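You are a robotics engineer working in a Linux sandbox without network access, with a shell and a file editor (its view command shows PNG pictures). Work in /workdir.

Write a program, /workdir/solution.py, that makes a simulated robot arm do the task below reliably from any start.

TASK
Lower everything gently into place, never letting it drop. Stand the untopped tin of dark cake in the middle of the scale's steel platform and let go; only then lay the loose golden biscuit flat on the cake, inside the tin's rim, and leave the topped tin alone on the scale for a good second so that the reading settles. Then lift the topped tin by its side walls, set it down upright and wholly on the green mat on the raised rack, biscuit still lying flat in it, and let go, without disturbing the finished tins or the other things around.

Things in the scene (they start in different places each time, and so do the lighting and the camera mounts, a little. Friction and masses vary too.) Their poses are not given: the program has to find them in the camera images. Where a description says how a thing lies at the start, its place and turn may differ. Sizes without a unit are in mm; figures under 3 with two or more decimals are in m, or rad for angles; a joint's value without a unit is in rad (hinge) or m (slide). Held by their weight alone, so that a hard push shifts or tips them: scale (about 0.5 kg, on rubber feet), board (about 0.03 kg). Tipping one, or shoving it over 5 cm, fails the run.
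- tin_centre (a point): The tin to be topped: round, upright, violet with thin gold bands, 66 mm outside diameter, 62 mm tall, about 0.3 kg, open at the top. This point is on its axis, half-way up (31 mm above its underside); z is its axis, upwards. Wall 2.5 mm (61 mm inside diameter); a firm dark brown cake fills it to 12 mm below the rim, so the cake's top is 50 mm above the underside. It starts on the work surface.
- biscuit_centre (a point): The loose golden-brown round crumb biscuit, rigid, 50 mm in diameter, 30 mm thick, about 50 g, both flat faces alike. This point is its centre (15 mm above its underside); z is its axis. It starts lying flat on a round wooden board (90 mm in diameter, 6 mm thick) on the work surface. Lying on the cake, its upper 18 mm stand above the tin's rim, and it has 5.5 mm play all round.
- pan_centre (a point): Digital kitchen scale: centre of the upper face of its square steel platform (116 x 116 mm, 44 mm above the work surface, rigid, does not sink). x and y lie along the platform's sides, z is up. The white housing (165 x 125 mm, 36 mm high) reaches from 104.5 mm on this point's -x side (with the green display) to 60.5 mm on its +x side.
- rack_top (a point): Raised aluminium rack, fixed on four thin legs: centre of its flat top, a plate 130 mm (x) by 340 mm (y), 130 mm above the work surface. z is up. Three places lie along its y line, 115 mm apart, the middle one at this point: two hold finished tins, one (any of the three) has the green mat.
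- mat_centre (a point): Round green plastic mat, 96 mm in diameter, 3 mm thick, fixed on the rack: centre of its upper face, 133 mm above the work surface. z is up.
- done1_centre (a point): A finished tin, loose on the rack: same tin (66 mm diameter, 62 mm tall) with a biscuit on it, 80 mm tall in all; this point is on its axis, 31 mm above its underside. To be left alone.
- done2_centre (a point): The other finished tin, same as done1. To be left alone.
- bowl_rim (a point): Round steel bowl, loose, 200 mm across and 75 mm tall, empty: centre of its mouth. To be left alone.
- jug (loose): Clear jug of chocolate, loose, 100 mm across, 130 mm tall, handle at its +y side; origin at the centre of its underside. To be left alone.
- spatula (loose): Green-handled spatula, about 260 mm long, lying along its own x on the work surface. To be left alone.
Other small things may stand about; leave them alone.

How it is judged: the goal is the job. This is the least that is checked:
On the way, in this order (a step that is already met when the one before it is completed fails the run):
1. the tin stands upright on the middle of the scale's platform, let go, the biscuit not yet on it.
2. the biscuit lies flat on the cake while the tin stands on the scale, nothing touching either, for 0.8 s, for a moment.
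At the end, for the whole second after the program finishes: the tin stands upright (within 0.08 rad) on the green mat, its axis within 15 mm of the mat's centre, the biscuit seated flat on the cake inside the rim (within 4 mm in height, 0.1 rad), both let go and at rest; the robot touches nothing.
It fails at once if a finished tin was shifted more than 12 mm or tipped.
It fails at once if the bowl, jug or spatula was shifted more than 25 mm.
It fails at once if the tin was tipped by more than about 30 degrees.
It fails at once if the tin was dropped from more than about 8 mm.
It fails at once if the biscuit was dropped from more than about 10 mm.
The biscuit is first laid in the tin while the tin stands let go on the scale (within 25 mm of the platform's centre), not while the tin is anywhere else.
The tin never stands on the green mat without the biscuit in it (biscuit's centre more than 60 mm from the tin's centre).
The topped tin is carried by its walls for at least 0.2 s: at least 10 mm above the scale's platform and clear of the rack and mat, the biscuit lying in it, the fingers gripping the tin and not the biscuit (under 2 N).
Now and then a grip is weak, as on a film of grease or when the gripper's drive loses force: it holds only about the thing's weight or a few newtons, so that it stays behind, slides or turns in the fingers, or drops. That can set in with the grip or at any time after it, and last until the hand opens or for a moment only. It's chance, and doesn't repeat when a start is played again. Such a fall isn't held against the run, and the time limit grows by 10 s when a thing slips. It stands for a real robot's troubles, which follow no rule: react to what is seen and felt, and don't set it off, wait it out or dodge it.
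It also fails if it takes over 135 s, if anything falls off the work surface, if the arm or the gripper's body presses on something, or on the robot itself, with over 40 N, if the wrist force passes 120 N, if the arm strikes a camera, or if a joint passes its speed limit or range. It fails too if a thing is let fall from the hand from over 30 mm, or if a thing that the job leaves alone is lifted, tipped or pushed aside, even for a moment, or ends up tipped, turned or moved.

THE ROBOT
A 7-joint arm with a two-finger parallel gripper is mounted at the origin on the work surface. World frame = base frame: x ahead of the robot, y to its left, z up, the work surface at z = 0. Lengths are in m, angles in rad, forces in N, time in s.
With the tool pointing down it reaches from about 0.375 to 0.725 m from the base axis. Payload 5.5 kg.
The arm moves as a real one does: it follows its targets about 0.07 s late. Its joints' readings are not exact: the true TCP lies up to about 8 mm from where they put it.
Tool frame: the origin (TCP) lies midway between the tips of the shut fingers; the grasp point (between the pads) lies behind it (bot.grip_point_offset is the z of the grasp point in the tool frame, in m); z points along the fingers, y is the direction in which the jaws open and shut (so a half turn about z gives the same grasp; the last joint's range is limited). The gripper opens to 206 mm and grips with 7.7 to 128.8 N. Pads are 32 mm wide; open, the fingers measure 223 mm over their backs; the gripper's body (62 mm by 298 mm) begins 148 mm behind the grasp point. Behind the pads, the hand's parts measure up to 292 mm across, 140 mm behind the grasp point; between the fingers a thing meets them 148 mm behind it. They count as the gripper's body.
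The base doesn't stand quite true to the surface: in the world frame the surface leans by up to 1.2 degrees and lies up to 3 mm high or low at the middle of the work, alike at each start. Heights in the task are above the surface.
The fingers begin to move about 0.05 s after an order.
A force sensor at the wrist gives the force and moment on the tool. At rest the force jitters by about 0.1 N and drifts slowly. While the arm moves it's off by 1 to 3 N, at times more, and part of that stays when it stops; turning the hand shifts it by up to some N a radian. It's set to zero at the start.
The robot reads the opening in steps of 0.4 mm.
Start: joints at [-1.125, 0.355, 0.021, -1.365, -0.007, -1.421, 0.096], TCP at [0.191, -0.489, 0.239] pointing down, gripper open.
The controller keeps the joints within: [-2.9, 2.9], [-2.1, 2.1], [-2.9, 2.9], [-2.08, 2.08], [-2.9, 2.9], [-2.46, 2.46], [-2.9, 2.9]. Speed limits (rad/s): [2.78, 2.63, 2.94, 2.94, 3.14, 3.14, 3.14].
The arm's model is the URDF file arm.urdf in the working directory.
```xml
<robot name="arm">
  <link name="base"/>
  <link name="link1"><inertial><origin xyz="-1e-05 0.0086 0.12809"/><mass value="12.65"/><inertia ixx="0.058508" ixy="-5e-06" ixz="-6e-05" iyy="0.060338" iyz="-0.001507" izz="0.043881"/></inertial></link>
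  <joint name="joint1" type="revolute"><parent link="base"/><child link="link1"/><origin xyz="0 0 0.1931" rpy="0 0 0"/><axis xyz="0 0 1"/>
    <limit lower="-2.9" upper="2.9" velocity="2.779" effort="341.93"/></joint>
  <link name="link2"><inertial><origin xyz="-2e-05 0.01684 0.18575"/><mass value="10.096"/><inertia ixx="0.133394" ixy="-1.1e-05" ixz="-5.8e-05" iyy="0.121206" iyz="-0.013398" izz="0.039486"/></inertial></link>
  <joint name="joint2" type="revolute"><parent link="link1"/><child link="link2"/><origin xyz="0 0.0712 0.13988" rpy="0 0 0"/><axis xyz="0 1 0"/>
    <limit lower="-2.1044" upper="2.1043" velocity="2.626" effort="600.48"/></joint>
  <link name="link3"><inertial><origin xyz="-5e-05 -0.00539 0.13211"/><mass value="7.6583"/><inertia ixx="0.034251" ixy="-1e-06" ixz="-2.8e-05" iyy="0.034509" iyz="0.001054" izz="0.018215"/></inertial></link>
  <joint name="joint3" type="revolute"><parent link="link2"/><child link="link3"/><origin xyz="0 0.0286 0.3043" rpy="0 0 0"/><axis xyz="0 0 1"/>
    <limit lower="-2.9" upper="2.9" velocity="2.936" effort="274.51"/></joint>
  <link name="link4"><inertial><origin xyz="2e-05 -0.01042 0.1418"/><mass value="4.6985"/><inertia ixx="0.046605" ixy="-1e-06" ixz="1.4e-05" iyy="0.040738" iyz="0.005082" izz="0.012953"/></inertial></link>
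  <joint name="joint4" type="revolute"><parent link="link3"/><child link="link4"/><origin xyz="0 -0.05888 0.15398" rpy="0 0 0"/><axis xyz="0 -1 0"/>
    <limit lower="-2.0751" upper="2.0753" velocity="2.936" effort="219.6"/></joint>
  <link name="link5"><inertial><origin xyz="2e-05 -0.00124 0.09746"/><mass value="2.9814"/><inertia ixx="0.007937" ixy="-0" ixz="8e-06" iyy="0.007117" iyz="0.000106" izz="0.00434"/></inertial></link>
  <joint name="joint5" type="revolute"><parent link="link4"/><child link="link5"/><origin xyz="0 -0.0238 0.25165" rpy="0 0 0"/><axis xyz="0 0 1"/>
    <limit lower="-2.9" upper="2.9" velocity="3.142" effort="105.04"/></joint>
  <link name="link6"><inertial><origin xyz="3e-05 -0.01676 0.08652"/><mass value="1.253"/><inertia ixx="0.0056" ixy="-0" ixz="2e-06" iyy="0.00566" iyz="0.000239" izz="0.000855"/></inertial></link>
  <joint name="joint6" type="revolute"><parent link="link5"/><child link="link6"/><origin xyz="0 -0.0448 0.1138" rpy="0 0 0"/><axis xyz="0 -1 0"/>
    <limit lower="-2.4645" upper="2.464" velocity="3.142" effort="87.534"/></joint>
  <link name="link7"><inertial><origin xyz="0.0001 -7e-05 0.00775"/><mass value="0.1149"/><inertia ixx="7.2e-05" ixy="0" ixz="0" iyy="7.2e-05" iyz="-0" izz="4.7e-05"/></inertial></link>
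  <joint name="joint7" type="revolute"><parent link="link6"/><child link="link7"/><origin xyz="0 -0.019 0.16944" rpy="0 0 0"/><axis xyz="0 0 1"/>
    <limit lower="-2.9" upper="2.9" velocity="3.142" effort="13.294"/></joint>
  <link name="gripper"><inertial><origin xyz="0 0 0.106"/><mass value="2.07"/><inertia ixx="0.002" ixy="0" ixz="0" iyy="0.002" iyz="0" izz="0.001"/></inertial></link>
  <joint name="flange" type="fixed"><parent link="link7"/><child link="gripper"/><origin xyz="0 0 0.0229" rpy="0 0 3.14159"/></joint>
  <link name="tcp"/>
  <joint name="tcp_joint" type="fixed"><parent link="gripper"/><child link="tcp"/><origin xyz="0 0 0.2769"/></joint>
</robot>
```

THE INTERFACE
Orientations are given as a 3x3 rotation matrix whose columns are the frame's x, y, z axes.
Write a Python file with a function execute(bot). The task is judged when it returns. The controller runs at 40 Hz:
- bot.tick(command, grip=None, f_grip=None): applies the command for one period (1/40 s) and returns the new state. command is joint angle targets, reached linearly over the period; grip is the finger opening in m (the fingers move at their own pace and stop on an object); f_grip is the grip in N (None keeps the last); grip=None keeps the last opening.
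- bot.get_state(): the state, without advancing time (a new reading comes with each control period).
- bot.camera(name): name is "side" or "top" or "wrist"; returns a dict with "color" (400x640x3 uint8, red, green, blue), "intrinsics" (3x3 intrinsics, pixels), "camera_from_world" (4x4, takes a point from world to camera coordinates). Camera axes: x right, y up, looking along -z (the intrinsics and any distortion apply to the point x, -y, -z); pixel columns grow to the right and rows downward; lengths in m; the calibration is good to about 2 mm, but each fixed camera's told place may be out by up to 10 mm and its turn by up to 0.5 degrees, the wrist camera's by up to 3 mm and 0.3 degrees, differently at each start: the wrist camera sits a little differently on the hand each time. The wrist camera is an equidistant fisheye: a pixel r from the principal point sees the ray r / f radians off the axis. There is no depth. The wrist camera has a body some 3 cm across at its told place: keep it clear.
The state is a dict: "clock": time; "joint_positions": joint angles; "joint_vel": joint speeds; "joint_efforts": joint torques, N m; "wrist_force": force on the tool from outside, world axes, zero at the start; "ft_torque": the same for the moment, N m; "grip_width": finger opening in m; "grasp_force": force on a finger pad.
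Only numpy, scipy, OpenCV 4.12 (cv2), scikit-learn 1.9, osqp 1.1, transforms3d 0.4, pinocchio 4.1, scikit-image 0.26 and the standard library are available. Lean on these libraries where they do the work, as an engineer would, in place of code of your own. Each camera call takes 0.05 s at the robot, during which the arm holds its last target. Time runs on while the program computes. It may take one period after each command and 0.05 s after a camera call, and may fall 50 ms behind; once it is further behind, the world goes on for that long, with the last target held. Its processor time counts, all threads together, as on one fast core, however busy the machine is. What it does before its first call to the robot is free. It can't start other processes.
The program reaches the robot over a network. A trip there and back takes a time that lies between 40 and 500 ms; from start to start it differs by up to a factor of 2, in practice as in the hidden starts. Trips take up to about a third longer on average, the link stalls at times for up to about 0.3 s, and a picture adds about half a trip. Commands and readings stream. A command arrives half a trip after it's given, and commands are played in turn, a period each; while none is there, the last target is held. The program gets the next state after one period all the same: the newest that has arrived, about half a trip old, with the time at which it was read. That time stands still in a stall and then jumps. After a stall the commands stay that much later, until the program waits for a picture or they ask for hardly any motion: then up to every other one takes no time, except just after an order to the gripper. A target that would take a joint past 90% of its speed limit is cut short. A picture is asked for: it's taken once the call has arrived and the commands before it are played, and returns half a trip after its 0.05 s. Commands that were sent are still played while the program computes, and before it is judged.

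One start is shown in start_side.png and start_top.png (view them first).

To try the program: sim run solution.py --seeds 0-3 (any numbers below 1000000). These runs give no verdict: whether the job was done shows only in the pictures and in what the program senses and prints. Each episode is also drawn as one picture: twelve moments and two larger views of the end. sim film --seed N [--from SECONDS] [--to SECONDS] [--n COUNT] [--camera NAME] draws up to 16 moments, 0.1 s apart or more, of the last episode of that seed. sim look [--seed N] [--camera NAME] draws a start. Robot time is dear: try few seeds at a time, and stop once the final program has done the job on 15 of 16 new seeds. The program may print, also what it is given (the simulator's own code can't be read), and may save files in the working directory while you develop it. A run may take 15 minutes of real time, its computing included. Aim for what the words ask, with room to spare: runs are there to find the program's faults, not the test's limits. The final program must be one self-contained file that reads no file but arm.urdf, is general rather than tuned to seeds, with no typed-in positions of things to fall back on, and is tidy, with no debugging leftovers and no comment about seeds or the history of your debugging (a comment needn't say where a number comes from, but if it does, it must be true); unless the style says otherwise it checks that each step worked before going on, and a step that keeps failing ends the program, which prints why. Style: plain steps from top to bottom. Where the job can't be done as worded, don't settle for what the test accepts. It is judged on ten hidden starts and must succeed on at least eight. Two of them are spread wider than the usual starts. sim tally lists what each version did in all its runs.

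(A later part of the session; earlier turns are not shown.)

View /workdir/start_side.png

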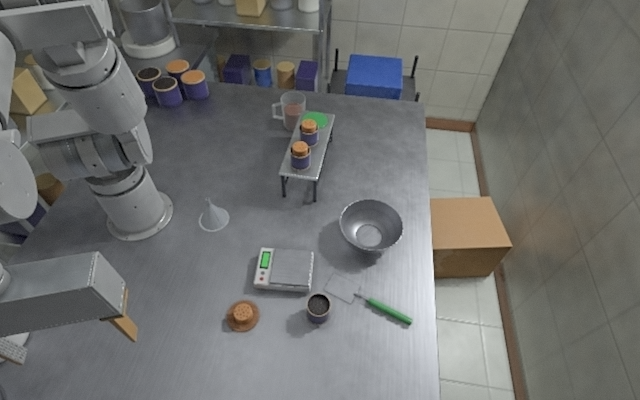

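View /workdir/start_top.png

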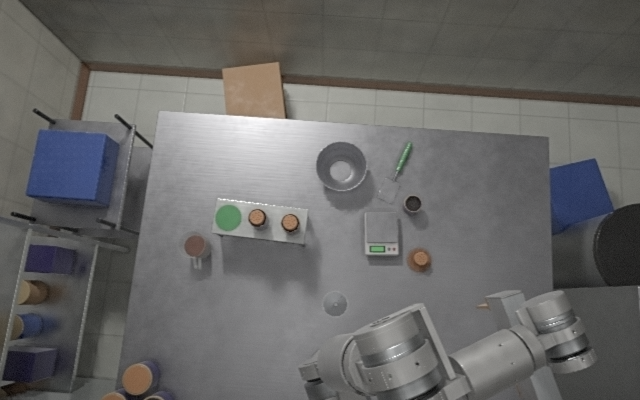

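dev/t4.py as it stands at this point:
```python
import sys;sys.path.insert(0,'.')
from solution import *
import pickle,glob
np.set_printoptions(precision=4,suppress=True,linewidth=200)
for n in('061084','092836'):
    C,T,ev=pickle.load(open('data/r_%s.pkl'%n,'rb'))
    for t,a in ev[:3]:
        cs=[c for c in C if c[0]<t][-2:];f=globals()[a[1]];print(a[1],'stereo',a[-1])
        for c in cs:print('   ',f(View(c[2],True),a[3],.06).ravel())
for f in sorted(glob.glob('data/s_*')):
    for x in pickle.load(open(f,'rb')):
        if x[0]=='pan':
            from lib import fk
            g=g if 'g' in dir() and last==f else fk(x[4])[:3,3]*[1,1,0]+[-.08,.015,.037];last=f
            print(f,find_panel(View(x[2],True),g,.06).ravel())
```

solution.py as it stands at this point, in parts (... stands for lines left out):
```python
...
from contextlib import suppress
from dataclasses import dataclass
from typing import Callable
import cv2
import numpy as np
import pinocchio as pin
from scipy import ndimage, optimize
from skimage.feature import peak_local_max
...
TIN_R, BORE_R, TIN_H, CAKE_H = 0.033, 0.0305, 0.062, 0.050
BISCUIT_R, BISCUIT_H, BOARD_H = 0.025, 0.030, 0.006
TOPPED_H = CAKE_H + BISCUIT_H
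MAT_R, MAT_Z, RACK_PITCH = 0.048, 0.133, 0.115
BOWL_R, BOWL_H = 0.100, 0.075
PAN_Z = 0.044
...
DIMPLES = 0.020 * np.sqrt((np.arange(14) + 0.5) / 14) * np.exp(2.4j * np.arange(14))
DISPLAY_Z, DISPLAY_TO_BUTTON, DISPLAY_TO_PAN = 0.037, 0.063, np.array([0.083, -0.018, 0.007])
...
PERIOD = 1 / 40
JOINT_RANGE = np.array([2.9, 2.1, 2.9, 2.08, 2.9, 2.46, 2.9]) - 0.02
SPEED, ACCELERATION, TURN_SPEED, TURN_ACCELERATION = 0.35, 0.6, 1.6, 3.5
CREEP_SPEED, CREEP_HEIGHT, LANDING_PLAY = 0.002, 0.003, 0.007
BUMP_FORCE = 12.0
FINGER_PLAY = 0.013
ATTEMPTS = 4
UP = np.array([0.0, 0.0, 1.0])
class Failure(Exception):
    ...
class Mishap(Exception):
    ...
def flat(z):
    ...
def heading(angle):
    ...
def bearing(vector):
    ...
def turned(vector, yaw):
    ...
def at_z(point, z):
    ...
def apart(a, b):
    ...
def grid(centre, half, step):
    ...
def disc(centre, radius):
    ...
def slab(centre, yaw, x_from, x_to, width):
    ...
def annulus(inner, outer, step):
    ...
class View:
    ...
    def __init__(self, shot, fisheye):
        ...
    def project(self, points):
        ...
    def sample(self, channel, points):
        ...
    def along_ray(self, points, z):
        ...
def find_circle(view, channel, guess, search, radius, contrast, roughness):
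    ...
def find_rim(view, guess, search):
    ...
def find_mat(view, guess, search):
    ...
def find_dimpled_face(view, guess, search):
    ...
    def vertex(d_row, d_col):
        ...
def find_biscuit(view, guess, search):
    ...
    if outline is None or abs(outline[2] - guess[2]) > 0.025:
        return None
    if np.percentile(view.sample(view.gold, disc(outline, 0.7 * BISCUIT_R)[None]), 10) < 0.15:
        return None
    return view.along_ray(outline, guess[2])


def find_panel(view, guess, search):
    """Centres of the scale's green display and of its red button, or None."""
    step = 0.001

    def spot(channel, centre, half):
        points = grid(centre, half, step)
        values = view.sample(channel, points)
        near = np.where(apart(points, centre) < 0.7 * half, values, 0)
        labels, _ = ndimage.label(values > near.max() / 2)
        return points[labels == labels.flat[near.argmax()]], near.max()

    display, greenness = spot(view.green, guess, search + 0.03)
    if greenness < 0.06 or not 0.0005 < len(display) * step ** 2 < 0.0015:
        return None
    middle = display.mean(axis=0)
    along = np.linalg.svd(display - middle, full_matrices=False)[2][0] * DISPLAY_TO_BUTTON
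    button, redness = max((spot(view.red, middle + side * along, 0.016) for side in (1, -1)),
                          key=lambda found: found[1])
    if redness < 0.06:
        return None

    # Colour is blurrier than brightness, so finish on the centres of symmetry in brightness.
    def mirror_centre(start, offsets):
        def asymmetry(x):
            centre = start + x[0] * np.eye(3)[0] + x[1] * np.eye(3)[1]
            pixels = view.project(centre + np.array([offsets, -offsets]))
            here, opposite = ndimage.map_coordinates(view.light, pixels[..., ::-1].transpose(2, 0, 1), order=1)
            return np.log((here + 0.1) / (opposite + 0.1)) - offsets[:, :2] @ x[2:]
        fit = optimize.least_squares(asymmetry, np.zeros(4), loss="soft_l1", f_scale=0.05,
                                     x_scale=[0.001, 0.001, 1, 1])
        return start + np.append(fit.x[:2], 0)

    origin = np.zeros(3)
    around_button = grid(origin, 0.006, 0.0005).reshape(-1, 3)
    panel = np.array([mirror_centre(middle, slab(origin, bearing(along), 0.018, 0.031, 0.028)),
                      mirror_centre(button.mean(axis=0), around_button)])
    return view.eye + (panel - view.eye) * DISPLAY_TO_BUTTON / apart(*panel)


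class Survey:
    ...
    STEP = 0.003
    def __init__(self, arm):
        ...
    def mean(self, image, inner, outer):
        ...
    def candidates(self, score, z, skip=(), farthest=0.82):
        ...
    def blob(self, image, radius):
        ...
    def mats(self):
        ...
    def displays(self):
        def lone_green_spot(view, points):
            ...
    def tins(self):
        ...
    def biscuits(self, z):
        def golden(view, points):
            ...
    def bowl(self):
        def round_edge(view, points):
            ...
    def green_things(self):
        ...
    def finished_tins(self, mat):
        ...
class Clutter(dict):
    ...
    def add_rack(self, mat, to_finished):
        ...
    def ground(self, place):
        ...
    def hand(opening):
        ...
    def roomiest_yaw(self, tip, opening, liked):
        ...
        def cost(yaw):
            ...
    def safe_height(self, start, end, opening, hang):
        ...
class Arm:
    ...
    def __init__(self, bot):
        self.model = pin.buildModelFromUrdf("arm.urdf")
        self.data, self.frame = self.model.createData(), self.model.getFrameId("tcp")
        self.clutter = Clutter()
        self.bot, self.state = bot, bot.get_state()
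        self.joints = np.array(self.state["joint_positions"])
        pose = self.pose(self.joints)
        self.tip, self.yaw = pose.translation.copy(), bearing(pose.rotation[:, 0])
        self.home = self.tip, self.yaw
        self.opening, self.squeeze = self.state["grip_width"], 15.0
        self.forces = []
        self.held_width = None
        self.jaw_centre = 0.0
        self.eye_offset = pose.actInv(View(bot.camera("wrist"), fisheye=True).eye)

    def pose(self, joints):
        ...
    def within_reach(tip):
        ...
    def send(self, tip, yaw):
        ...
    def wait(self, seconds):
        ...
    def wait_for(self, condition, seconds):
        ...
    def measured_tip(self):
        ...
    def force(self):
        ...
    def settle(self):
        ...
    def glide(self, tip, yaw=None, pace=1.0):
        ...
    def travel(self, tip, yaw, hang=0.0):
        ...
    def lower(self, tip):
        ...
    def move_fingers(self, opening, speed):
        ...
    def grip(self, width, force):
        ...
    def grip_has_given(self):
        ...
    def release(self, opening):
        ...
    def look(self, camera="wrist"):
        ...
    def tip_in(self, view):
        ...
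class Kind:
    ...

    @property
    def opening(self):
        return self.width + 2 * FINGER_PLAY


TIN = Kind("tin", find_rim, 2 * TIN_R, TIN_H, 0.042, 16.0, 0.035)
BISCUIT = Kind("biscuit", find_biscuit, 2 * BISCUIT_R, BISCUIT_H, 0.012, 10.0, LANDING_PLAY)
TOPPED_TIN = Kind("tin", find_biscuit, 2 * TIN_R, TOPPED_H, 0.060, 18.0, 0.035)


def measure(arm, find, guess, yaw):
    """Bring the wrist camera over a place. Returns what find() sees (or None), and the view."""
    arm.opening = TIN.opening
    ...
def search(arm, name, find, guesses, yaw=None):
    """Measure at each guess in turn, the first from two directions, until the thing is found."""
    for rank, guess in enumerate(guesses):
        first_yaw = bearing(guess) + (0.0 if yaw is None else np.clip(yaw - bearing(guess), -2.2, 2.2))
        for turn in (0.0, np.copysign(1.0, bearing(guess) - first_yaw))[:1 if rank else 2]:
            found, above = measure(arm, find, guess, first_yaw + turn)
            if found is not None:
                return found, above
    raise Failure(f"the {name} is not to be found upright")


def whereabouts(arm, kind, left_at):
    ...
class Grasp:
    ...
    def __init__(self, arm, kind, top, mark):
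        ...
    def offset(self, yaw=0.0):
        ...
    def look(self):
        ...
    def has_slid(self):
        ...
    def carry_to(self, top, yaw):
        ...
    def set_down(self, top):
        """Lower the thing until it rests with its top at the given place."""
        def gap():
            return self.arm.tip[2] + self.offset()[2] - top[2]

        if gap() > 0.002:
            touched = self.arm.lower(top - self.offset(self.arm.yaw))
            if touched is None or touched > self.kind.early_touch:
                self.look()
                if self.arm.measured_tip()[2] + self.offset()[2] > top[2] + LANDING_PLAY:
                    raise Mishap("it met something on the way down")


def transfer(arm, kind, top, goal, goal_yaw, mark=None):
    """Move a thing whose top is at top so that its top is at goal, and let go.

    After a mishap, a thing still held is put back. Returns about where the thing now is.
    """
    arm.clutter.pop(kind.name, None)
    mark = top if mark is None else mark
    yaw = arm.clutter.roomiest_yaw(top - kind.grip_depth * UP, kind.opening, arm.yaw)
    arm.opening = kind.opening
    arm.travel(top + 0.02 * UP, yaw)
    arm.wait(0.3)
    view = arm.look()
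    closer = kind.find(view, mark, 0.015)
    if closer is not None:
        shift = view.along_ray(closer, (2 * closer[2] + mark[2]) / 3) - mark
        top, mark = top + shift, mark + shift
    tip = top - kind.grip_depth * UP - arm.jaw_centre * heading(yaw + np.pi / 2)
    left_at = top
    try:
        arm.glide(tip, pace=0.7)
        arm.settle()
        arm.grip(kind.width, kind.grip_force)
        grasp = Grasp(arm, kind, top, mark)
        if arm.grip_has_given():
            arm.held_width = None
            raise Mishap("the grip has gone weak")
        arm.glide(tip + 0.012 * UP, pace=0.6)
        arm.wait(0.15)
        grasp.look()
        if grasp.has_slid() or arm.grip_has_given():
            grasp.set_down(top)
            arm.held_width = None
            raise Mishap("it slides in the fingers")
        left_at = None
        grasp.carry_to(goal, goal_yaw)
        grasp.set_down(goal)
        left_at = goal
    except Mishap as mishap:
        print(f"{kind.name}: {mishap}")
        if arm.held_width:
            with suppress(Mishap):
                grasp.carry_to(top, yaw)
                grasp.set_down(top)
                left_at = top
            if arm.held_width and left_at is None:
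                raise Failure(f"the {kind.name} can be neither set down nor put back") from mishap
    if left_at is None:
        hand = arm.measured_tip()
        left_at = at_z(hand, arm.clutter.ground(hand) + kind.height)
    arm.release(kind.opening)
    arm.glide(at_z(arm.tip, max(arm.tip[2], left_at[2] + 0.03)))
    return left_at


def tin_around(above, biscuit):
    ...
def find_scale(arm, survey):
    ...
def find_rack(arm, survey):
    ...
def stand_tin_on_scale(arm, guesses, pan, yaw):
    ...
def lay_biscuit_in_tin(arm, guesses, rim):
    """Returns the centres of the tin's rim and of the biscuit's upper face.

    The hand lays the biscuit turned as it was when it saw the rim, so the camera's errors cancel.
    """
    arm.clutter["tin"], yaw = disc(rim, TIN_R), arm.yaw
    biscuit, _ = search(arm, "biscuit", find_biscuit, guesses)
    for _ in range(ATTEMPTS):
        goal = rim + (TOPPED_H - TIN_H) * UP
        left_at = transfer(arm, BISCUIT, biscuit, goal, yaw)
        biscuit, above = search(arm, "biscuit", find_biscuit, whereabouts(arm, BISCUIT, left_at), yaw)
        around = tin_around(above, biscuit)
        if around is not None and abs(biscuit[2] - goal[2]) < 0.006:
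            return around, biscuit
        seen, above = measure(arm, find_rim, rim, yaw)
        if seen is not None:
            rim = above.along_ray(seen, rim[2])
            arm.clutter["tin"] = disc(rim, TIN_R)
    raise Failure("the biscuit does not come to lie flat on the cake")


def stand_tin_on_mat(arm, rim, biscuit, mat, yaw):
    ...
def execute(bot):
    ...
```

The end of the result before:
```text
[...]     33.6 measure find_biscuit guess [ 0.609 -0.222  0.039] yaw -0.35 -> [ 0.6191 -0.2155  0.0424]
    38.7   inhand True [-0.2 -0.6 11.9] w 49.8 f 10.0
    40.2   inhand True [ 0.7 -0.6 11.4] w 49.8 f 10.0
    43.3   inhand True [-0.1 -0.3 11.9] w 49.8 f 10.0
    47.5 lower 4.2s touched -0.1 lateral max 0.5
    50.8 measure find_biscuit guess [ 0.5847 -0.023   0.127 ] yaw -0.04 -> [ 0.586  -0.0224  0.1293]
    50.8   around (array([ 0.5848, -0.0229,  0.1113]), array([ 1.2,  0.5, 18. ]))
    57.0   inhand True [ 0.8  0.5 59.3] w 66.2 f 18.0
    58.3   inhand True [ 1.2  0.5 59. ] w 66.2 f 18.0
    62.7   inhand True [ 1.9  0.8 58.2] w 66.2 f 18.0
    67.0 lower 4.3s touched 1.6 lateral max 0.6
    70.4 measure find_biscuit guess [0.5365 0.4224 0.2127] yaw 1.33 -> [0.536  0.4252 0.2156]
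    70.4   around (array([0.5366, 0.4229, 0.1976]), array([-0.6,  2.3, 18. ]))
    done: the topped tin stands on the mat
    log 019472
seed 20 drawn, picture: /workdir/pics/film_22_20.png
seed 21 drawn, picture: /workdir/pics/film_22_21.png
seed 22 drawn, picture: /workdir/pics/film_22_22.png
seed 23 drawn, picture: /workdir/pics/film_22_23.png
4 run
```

```bash
cd /workdir; python - <<'E'
exec(open('dev/ed.py').read())
cut("    # Colour is blurrier","    origin = np.zeros(3)",'''    # Colour is blurrier than brightness, so finish on the centres of symmetry in brightness.
''')
rep("mirror_centre(middle","mirror_centre(view, middle");rep("mirror_centre(button","mirror_centre(view, button")
rep("def find_panel(",'''def mirror_centre(view, start, offsets):
    """The point near start about which the picture is symmetric, give or take a slope of shading."""
    def asymmetry(x):
        pixels = view.project(start + np.append(x[:2], 0) + np.array([offsets, -offsets]))
        here, opposite = ndimage.map_coordinates(view.light, [pixels[..., 1], pixels[..., 0]], order=1)
        return np.log((here + 0.1) / (opposite + 0.1)) - offsets[:, :2] @ x[2:]

    fit = optimize.least_squares(asymmetry, np.zeros(4), loss="soft_l1", f_scale=0.05,
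                                 x_scale=[0.001, 0.001, 1, 1])
    return start + np.append(fit.x[:2], 0)


def find_panel(''')
cut("    for rank, guess in enumerate","    raise Failure(f\"the {name}",'''    turns = (0.0, 1.0)
    for guess in guesses:
        askew = 0.0 if yaw is None else np.clip(yaw - bearing(guess), -2.2, 2.2)
        for turn in turns:
            found, above = measure(arm, find, guess, bearing(guess) + askew - np.copysign(turn, askew))
            if found is not None:
                return found, above
        turns = (0.0,)
''')
rep("is not to be found upright","is not to be found right way up")
rep("abs(biscuit[2] - goal[2]) < 0.006","abs(biscuit[2] - goal[2]) < 0.007")
rep("0.012, 10.0","0.0115, 10.0")
cut("        def gap():","def transfer(",'''        tip = top - self.offset(self.arm.yaw)
        if self.arm.tip[2] < tip[2] + 0.002:
            return
        touched = self.arm.lower(tip)
        if touched is None or touched > self.kind.early_touch:
            self.look()
            if self.arm.measured_tip()[2] + self.offset()[2] > top[2] + LANDING_PLAY:
                raise Mishap("it met something on the way down")


''')
rep('''        self.forces = []
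        self.held_width = None
        self.jaw_centre = 0.0
''','''        self.forces = []  # The upward force on the hand, period by period.
        self.held_width = None  # The opening at which the fingers hold a thing, if they do.
        self.jaw_centre = 0.0  # How far to the hand's left a gripped thing appears to the camera.
''')
rep('''    arm.clutter.pop(kind.name, None)
''','''    # Hover, and take a closer look.
    arm.clutter.pop(kind.name, None)
''')
rep('''    left_at = top
    try:
''','''
    left_at = top
    try:
        # Grip, and check that the thing comes along as the hand starts to rise.
''')
rep('''        left_at = None
        grasp.carry_to(goal''','''
        # Carry it over and set it down.
        left_at = None
        grasp.carry_to(goal''')
rep('''    if left_at is None:
        hand =''','''
    # Let go and rise clear.
    if left_at is None:
        hand =''')
save()
E
sed -n '/def green_things/,/^class Grasp/p' solution.py; python dev/t4.py | head -4; sim run solution.py --seeds 100-103
```

```text
    def green_things(self):
        """Points on whatever is green, taken as lying low: the spatula's handle among them."""
        top, points = self.views[0], self.points + 0.025 * UP
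        return points[top.sample(top.green, points) > 0.08]

    def finished_tins(self, mat):
        """Offsets from the mat to the two finished tins' tops, which stand in line with it."""
        lines = heading(np.radians(np.arange(360)))[:, None] * RACK_PITCH
        layouts = np.concatenate([lines * np.array(places)[:, None] for places in ((1, 2), (-1, 1))])
        layouts += TOPPED_H * UP
        gold = sum(weight * view.sample(cv2.GaussianBlur(view.gold, (0, 0), 4), mat + layouts)
                   for view, weight in zip(self.views, (1.0, 0.5)))
        return layouts[gold.min(axis=1).argmax()]


# ------------------------------------------------------------------------------------ motion

class Clutter(dict):
    """The things the hand must miss, by name, each as points on its upper side."""

    finished = ()
    table = 0.0

    def add_rack(self, mat, to_finished):
        """Enter the rack and its finished tins; returns the direction of the rack's length."""
        self.finished = mat + to_finished
        yaw = bearing(to_finished[1])
        middle = at_z(mat + to_finished.sum(axis=0) / 3, mat[2])
        self["rack"] = slab(middle, yaw, -0.17, 0.17, 0.13)
        self["finished tins"] = np.concatenate([disc(top, TIN_R + 0.005) for top in self.finished])
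        return yaw

    def ground(self, place):
        """Height of whatever lies under a place."""
        points = np.concatenate(list(self.values()))
        return points[apart(points, place) < 0.012, 2].max(initial=self.table)

    @staticmethod
    def hand(opening):
        """Boxes around the hand: height above the fingertips, half-sizes in tool x and y."""
        half = opening / 2
        return [(0.0, 0.016, half + 0.013), (0.02, 0.020, half + 0.020), (0.05, 0.025, half + 0.030),
                (0.09, 0.031, half + 0.045), (0.145, 0.031, 0.150)]

    def roomiest_yaw(self, tip, opening, liked):
        """The turn of the hand that leaves it most room at tip; near the liked one if that will do."""
        def cost(yaw):
            total = (0.003 * (yaw - liked)) ** 2
            for points in self.values():
                local = turned(points - tip, -yaw)
                local[:, :2] = abs(local[:, :2])
                room = min(np.linalg.norm(np.maximum(local * [1, 1, -1] - [x, y, -height], 0), axis=1)
                           .min(initial=1.0) for height, x, y in self.hand(opening))
                total += max(0.035 - room, 0) ** 2
            return total
        return min(bearing(tip) + np.radians(np.arange(-110, 111, 10)), key=cost)

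    def safe_height(self, start, end, opening, hang):
        """Fingertip height at which the hand, and a load hanging below it, clears the way."""
        points = np.concatenate(list(self.values()))
        way = (end - start)[:2]
        along = np.clip((points - start)[:, :2] @ way / (way @ way + 1e-12), 0, 1)
        distance = apart(points, start + along[:, None] * (end - start))
        parts = [(height, np.hypot(x, y)) for height, x, y in self.hand(opening)] + [(-hang, TIN_R)]
        return 0.02 + max(points[distance < radius + 0.015, 2].max(initial=0.02) - height
                          for height, radius in parts)


class Arm:
    """Moves the hand, always pointing down, to a fingertip place and a yaw."""

    def __init__(self, bot):
        self.model = pin.buildModelFromUrdf("arm.urdf")
        self.data, self.frame = self.model.createData(), self.model.getFrameId("tcp")
        self.clutter = Clutter()
        self.bot, self.state = bot, bot.get_state()
        self.joints = np.array(self.state["joint_positions"])
        pose = self.pose(self.joints)
        self.tip, self.yaw = pose.translation.copy(), bearing(pose.rotation[:, 0])
        self.home = self.tip, self.yaw
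        self.opening, self.squeeze = self.state["grip_width"], 15.0
        self.forces = []  # The upward force on the hand, period by period.
        self.held_width = None  # The opening at which the fingers hold a thing, if they do.
        self.jaw_centre = 0.0  # How far to the hand's left a gripped thing appears to the camera.
        self.eye_offset = pose.actInv(View(bot.camera("wrist"), fisheye=True).eye)

    def pose(self, joints):
        pin.framesForwardKinematics(self.model, self.data, joints)
        return self.data.oMf[self.frame].copy()

    @staticmethod
    def within_reach(tip):
        """The point drawn in or out, at its own height, until the elbow can bend to it."""
        wrist_over_shoulder = tip[2] + 0.136
        near, far = np.sqrt(np.maximum(np.square([0.44, 0.817]) - wrist_over_shoulder ** 2, 0.33 ** 2))
        radius = np.hypot(tip[0], tip[1])
        return at_z(tip * np.clip(radius, near, far) / radius, tip[2])

    def send(self, tip, yaw):
        """Command one period's motion. The third joint stays where it started."""
        goal, turn = self.within_reach(tip), pin.rpy.rpyToMatrix(np.pi, 0, yaw)
        joints, free = self.joints.copy(), [0, 1, 3, 4, 5, 6]
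        for _ in range(20):
            pose = self.pose(joints)
            error = np.append(goal - pose.translation, pin.log3(turn @ pose.rotation.T))
            if abs(error).max() < 1e-6:
                break
            jacobian = pin.computeFrameJacobian(self.model, self.data, joints, self.frame,
                                                pin.LOCAL_WORLD_ALIGNED)
            joints[free] += np.linalg.solve(jacobian[:, free], error)
            joints = np.clip(joints, -JOINT_RANGE, JOINT_RANGE)
        else:
            raise Failure(f"the hand cannot reach {np.round(tip, 3)}")
        self.joints, self.tip, self.yaw = joints, tip, yaw
        self.state = self.bot.tick(joints, grip=self.opening, f_grip=self.squeeze)
        self.forces.append(self.state["wrist_force"][2])
        if self.held_width and self.state["grip_width"] < self.held_width - 0.004:
            self.held_width = None
            raise Mishap("it slipped out of the fingers")

    def wait(self, seconds):
        for _ in range(round(seconds / PERIOD)):
            self.send(self.tip, self.yaw)

    def wait_for(self, condition, seconds):
        for _ in range(round(seconds / PERIOD)):
            if condition():
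                return True
            self.send(self.tip, self.yaw)
        return False

    def measured_tip(self):
        return self.pose(self.state["joint_positions"]).translation

    def force(self):
        return np.linalg.norm(self.state["wrist_force"])

    def settle(self):
        self.wait_for(lambda: np.linalg.norm(self.measured_tip() - self.tip) < 0.0015, 1.0)

    def glide(self, tip, yaw=None, pace=1.0):
        """A straight, minimum-jerk move that stops if the hand bumps into something."""
        start, start_yaw, limit = self.tip, self.yaw, max(BUMP_FORCE, self.force() + 6)
        tip, turn = self.within_reach(tip), 0.0 if yaw is None else yaw - start_yaw
        length = np.linalg.norm(tip - start)
        seconds = max(1.875 * length / SPEED, np.sqrt(5.8 * length / ACCELERATION),
                      1.875 * abs(turn) / TURN_SPEED, np.sqrt(5.8 * abs(turn) / TURN_ACCELERATION))
        for t in np.linspace(0, 1, int(seconds / pace / PERIOD) + 2)[1:]:
            s = t ** 3 * (10 - 15 * t + 6 * t ** 2)
            self.send(start + s * (tip - start), start_yaw + s * turn)
            if self.force() > limit:
                self.tip = self.measured_tip()
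                self.wait(0.7)
                if self.force() > BUMP_FORCE / 2 + 2:
                    raise Mishap("the hand bumped into something")
                return self.glide(tip, start_yaw + turn, 0.8 * pace)

    def travel(self, tip, yaw, hang=0.0):
        """Rise as far as the clutter demands and cross over to above tip."""
        z = max(tip[2], self.clutter.safe_height(self.tip, tip, self.opening, hang))
        if self.tip[2] < z:
            self.glide(at_z(self.tip, z))
        self.glide(at_z(tip, z), yaw)

    def lower(self, tip):
        """Sink, ever slower and without turning back, until the load touches down near tip.

        Returns how far above tip it touched, or None if it felt nothing.
        """
        self.wait(0.3)
        start, speed, free = self.tip, 0.0, np.median(self.forces[-10:])
        while self.tip[2] > tip[2] - 0.008:
            above = max(self.tip[2] - tip[2] - CREEP_HEIGHT, 0)
            speed = min(speed + 0.15 * PERIOD, 0.08, CREEP_SPEED + 2.0 * above)
            z = self.tip[2] - speed * PERIOD
            sideways = min((start[2] - z) / 0.008, 1)
            self.send(at_z(start + sideways * (tip - start), z), self.yaw)
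            before = min(np.median(self.forces[-12:-4]), free + 3.0)
            if self.forces[-1] - before > (1.5 if speed < 0.015 else 4.0):
                touched = self.measured_tip()[2] - tip[2]
                self.wait(0.1 if touched < LANDING_PLAY else 0.8)
                if min(self.forces[-3:]) - before > 1.5:
                    return touched
                speed = 0.0
        return None

    def move_fingers(self, opening, speed):
        steps = int(abs(opening - self.opening) / speed / PERIOD) + 2
        for self.opening in np.linspace(self.opening, opening, steps)[1:]:
            self.send(self.tip, self.yaw)

    def grip(self, width, force):
        """Close on a thing of this width, but never so far as to catch a narrower one."""
        self.squeeze = force
        self.move_fingers(width - 0.009, 0.05)
        firm = self.wait_for(lambda: self.state["grasp_force"] > 0.8 * force, 1.5)
        if not firm or abs(self.state["grip_width"] - width) > 0.004:
            raise Mishap("the fingers got no firm grip")
        self.held_width = self.state["grip_width"]

    def grip_has_given(self):
        return (self.state["grasp_force"] < 0.8 * self.squeeze
                or self.state["grip_width"] < self.held_width - 0.0015)

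    def release(self, opening):
        self.held_width, self.opening = None, opening
        if not self.wait_for(lambda: self.state["grip_width"] > opening - 0.004, 3.0):
            raise Failure("the fingers do not open")

    def look(self, camera="wrist"):
        view = View(self.bot.camera(camera), fisheye=camera == "wrist")
        self.wait(PERIOD)
        return view

    def tip_in(self, view):
        """Where the fingertips were when a wrist picture was taken."""
        return view.eye - pin.rpy.rpyToMatrix(np.pi, 0, self.yaw) @ self.eye_offset


# ------------------------------------------------------------------------------------ skills

@dataclass
class Kind:
    """How a thing is seen and held. Its place is that of its top, which find() sees."""
    name: str
    find: Callable
    width: float
    height: float
    grip_depth: float
    grip_force: float
    early_touch: float  # A touch any higher than this above its place is not a landing.

    @property
    def opening(self):
        return self.width + 2 * FINGER_PLAY


TIN = Kind("tin", find_rim, 2 * TIN_R, TIN_H, 0.042, 16.0, 0.035)
BISCUIT = Kind("biscuit", find_biscuit, 2 * BISCUIT_R, BISCUIT_H, 0.0115, 10.0, LANDING_PLAY)
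TOPPED_TIN = Kind("tin", find_biscuit, 2 * TIN_R, TOPPED_H, 0.060, 18.0, 0.035)


def measure(arm, find, guess, yaw):
    """Bring the wrist camera over a place. Returns what find() sees (or None), and the view."""
    arm.opening = TIN.opening
    arm.travel(at_z(guess - 0.09 * heading(yaw), max(guess[2] + 0.03, 0.15)), yaw)
    arm.wait(0.35)
    view = arm.look()
    found = find(view, guess, 0.06)
    if found is not None and any(np.linalg.norm(found - top) < 0.05 for top in arm.clutter.finished):
        return None, view
    return found, view


def search(arm, name, find, guesses, yaw=None):
    """Measure at each guess in turn, the first from two directions, until the thing is found."""
    turns = (0.0, 1.0)
    for guess in guesses:
        askew = 0.0 if yaw is None else np.clip(yaw - bearing(guess), -2.2, 2.2)
        for turn in turns:
            found, above = measure(arm, find, guess, bearing(guess) + askew - np.copysign(turn, askew))
            if found is not None:
                return found, above
        turns = (0.0,)
    raise Failure(f"the {name} is not to be found right way up")


def whereabouts(arm, kind, left_at):
    """Guesses at a thing's place: where it left the hand, then wherever the fixed cameras say."""
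    yield left_at
    arm.travel(*arm.home)
    survey = Survey(arm)
    yield from survey.tins() if kind is TIN else survey.biscuits(arm.clutter.table + kind.height)


class Grasp:
find_panel stereo [ 0.6212 -0.1164  0.0438  0.6202 -0.1793  0.0428]
    [ 0.6216 -0.1158  0.0442  0.6205 -0.1787  0.0442]
    [ 0.6212 -0.1173  0.044   0.6201 -0.1803  0.044 ]
find_mat stereo [0.4956 0.1106 0.1282]
seed 100: ran (69.72 s, 0.26 s of it while the program computed)
  peaks (forces smoothed over 0.04 s; joint_speed as a share of its limit): {'wrist_N': 13.16, 'joint_speed': 0.43}
  printed:
    done: the topped tin stands on the mat
seed 101: ran (71.64 s, 0.26 s of it while the program computed)
  peaks (forces smoothed over 0.04 s; joint_speed as a share of its limit): {'wrist_N': 14.4, 'joint_speed': 0.38}
  printed:
    done: the topped tin stands on the mat
seed 102: ran (80.92 s, 0.27 s of it while the program computed)
  peaks (forces smoothed over 0.04 s; joint_speed as a share of its limit): {'wrist_N': 14.07, 'joint_speed': 0.32}
  printed:
    tin: the grip has gone weak
    done: the topped tin stands on the mat
seed 103: ran (69.2 s, 0.25 s of it while the program computed)
  peaks (forces smoothed over 0.04 s; joint_speed as a share of its limit): {'wrist_N': 12.52, 'joint_speed': 0.51}
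  printed:
    done: the topped tin stands on the mat
seed 100 drawn, picture: /workdir/pics/film_26_100.png
seed 101 drawn, picture: /workdir/pics/film_26_101.png
seed 102 drawn, picture: /workdir/pics/film_26_102.png
seed 103 drawn, picture: /workdir/pics/film_26_103.png
4 run
```

```bash
cd /workdir; sim run solution.py --seeds 104-109 | grep -v drawn
```

```text
seed 104: ran (64.48 s, 0.26 s of it while the program computed)
  peaks (forces smoothed over 0.04 s; joint_speed as a share of its limit): {'wrist_N': 11.39, 'joint_speed': 0.36}
  printed:
    done: the topped tin stands on the mat
seed 105: ran (71.54 s, 0.26 s of it while the program computed)
  peaks (forces smoothed over 0.04 s; joint_speed as a share of its limit): {'wrist_N': 10.52, 'joint_speed': 0.29}
  printed:
    done: the topped tin stands on the mat
seed 106: ran (75.35 s, 0.28 s of it while the program computed)
  peaks (forces smoothed over 0.04 s; joint_speed as a share of its limit): {'wrist_N': 12.34, 'joint_speed': 0.43}
  printed:
    done: the topped tin stands on the mat
seed 107: ran (68.73 s, 0.27 s of it while the program computed)
  peaks (forces smoothed over 0.04 s; joint_speed as a share of its limit): {'wrist_N': 10.21, 'joint_speed': 0.35}
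  printed:
    done: the topped tin stands on the mat
seed 108: ran (79.13 s, 0.26 s of it while the program computed)
  peaks (forces smoothed over 0.04 s; joint_speed as a share of its limit): {'wrist_N': 12.21, 'joint_speed': 0.37}
  printed:
    biscuit: the grip has gone weak
    done: the topped tin stands on the mat
seed 109: ran (88.11 s, 0.25 s of it while the program computed)
  peaks (forces smoothed over 0.04 s; joint_speed as a share of its limit): {'wrist_N': 12.96, 'joint_speed': 0.35}
  printed:
    biscuit: the grip has gone weak
    tin: the grip has gone weak
    done: the topped tin stands on the mat
6 run
```

```bash
cd /workdir; sim run solution.py --seeds 110-115 | grep -v drawn; python - <<'E'
import cv2,numpy as np,glob
ims=[]
for s in range(100,116):
    im=cv2.imread(glob.glob(f'pics/film_*_{s}.png')[-1]);c=np.hstack([im[690:960,200:410],im[770:1040,740:1080]]);cv2.putText(c,str(s),(3,18),0,.6,(0,255,255),2);ims.append(c)
ims+=[ims[0]*0]*2
cv2.imwrite('dev/m.png',np.vstack([np.hstack(ims[i:i+3]) for i in range(0,18,3)]))
E
```

View /workdir/dev/m.png

```text
seed 110: ran (83.18 s, 0.27 s of it while the program computed)
  peaks (forces smoothed over 0.04 s; joint_speed as a share of its limit): {'wrist_N': 13.43, 'joint_speed': 0.45}
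  printed:
    tin: the grip has gone weak
    done: the topped tin stands on the mat
seed 111: ran (65.68 s, 0.28 s of it while the program computed)
  peaks (forces smoothed over 0.04 s; joint_speed as a share of its limit): {'wrist_N': 10.79, 'joint_speed': 0.4}
  printed:
    done: the topped tin stands on the mat
seed 112: ran (69.42 s, 0.27 s of it while the program computed)
  peaks (forces smoothed over 0.04 s; joint_speed as a share of its limit): {'wrist_N': 12.6, 'joint_speed': 0.55}
  printed:
    done: the topped tin stands on the mat
seed 113: ran (72.31 s, 0.27 s of it while the program computed)
  peaks (forces smoothed over 0.04 s; joint_speed as a share of its limit): {'wrist_N': 12.97, 'joint_speed': 0.4}
  printed:
    done: the topped tin stands on the mat
seed 114: ran (69.53 s, 0.27 s of it while the program computed)
  peaks (forces smoothed over 0.04 s; joint_speed as a share of its limit): {'wrist_N': 11.44, 'joint_speed': 0.42}
  printed:
    done: the topped tin stands on the mat
seed 115: ran (76.93 s, 0.23 s of it while the program computed)
  peaks (forces smoothed over 0.04 s; joint_speed as a share of its limit): {'wrist_N': 17.68, 'joint_speed': 0.43}
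  printed:
    done: the topped tin stands on the mat
6 run
```

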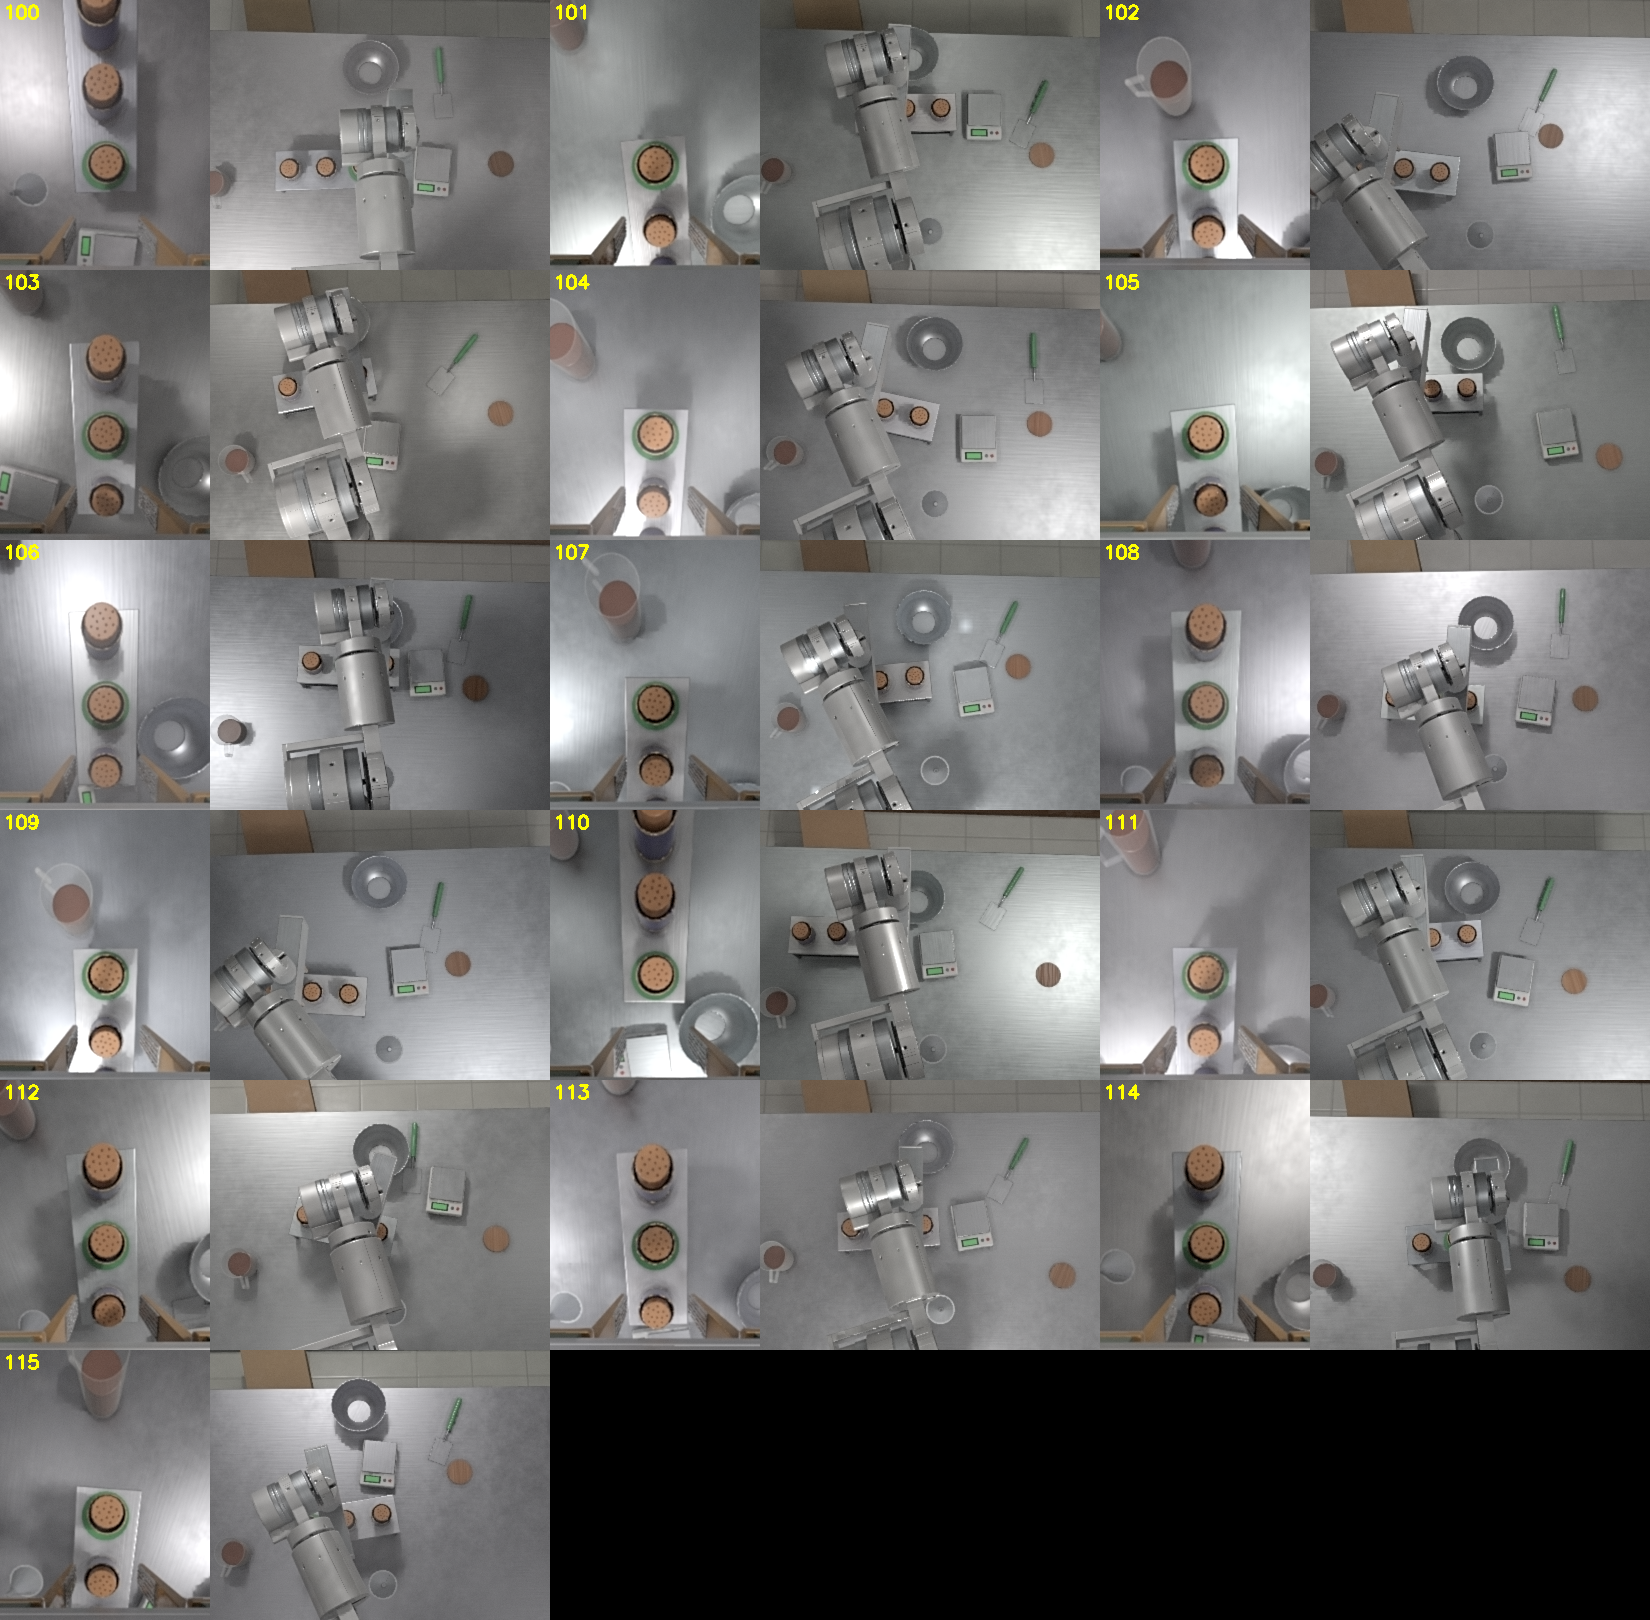

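```bash
cd /workdir; sim tally | tail -40; grep -niE "seed|debug|pickle|open\(" solution.py
```

```text
version 1, dev/p0.py: 1 runs, on seeds 0; peak wrist force 0 N, highest fall 0 mm, largest shift of a thing to be left alone 0 mm
version 2, dev/p1.py: 3 runs, on seeds 0,10-11; peak wrist force 7 N, highest fall 0 mm, largest shift of a thing to be left alone 0 mm
version 3, dev/p2.py: 1 runs, on seeds 10; peak wrist force 45 N, highest fall 0 mm, largest shift of a thing to be left alone 0 mm
version 4, dev/logged.py: 2 runs, on seeds 0,11; peak wrist force 24 N, highest fall 6 mm, largest shift of a thing to be left alone 0 mm
version 5, dev/logged.py: 4 runs, on seeds 1-4; peak wrist force 17 N, highest fall 0 mm, largest shift of a thing to be left alone 0 mm
version 6, dev/logged.py: 2 runs, on seeds 5-6; peak wrist force 120 N, highest fall 60 mm, largest shift of a thing to be left alone 38 mm
version 7, dev/logged.py: 2 runs, on seeds 7-8; peak wrist force 13 N, highest fall 140 mm, largest shift of a thing to be left alone 0 mm
version 8, dev/logged.py: 3 runs, on seeds 5-6,12; peak wrist force 87 N, highest fall 58 mm, largest shift of a thing to be left alone 39 mm
version 9, dev/logged.py: 4 runs, on seeds 20-23; peak wrist force 19 N, highest fall 0 mm, largest shift of a thing to be left alone 0 mm
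version 10, solution.py as it stands: 16 runs, on seeds 100-115; peak wrist force 18 N, highest fall 0 mm, largest shift of a thing to be left alone 0 mm
```

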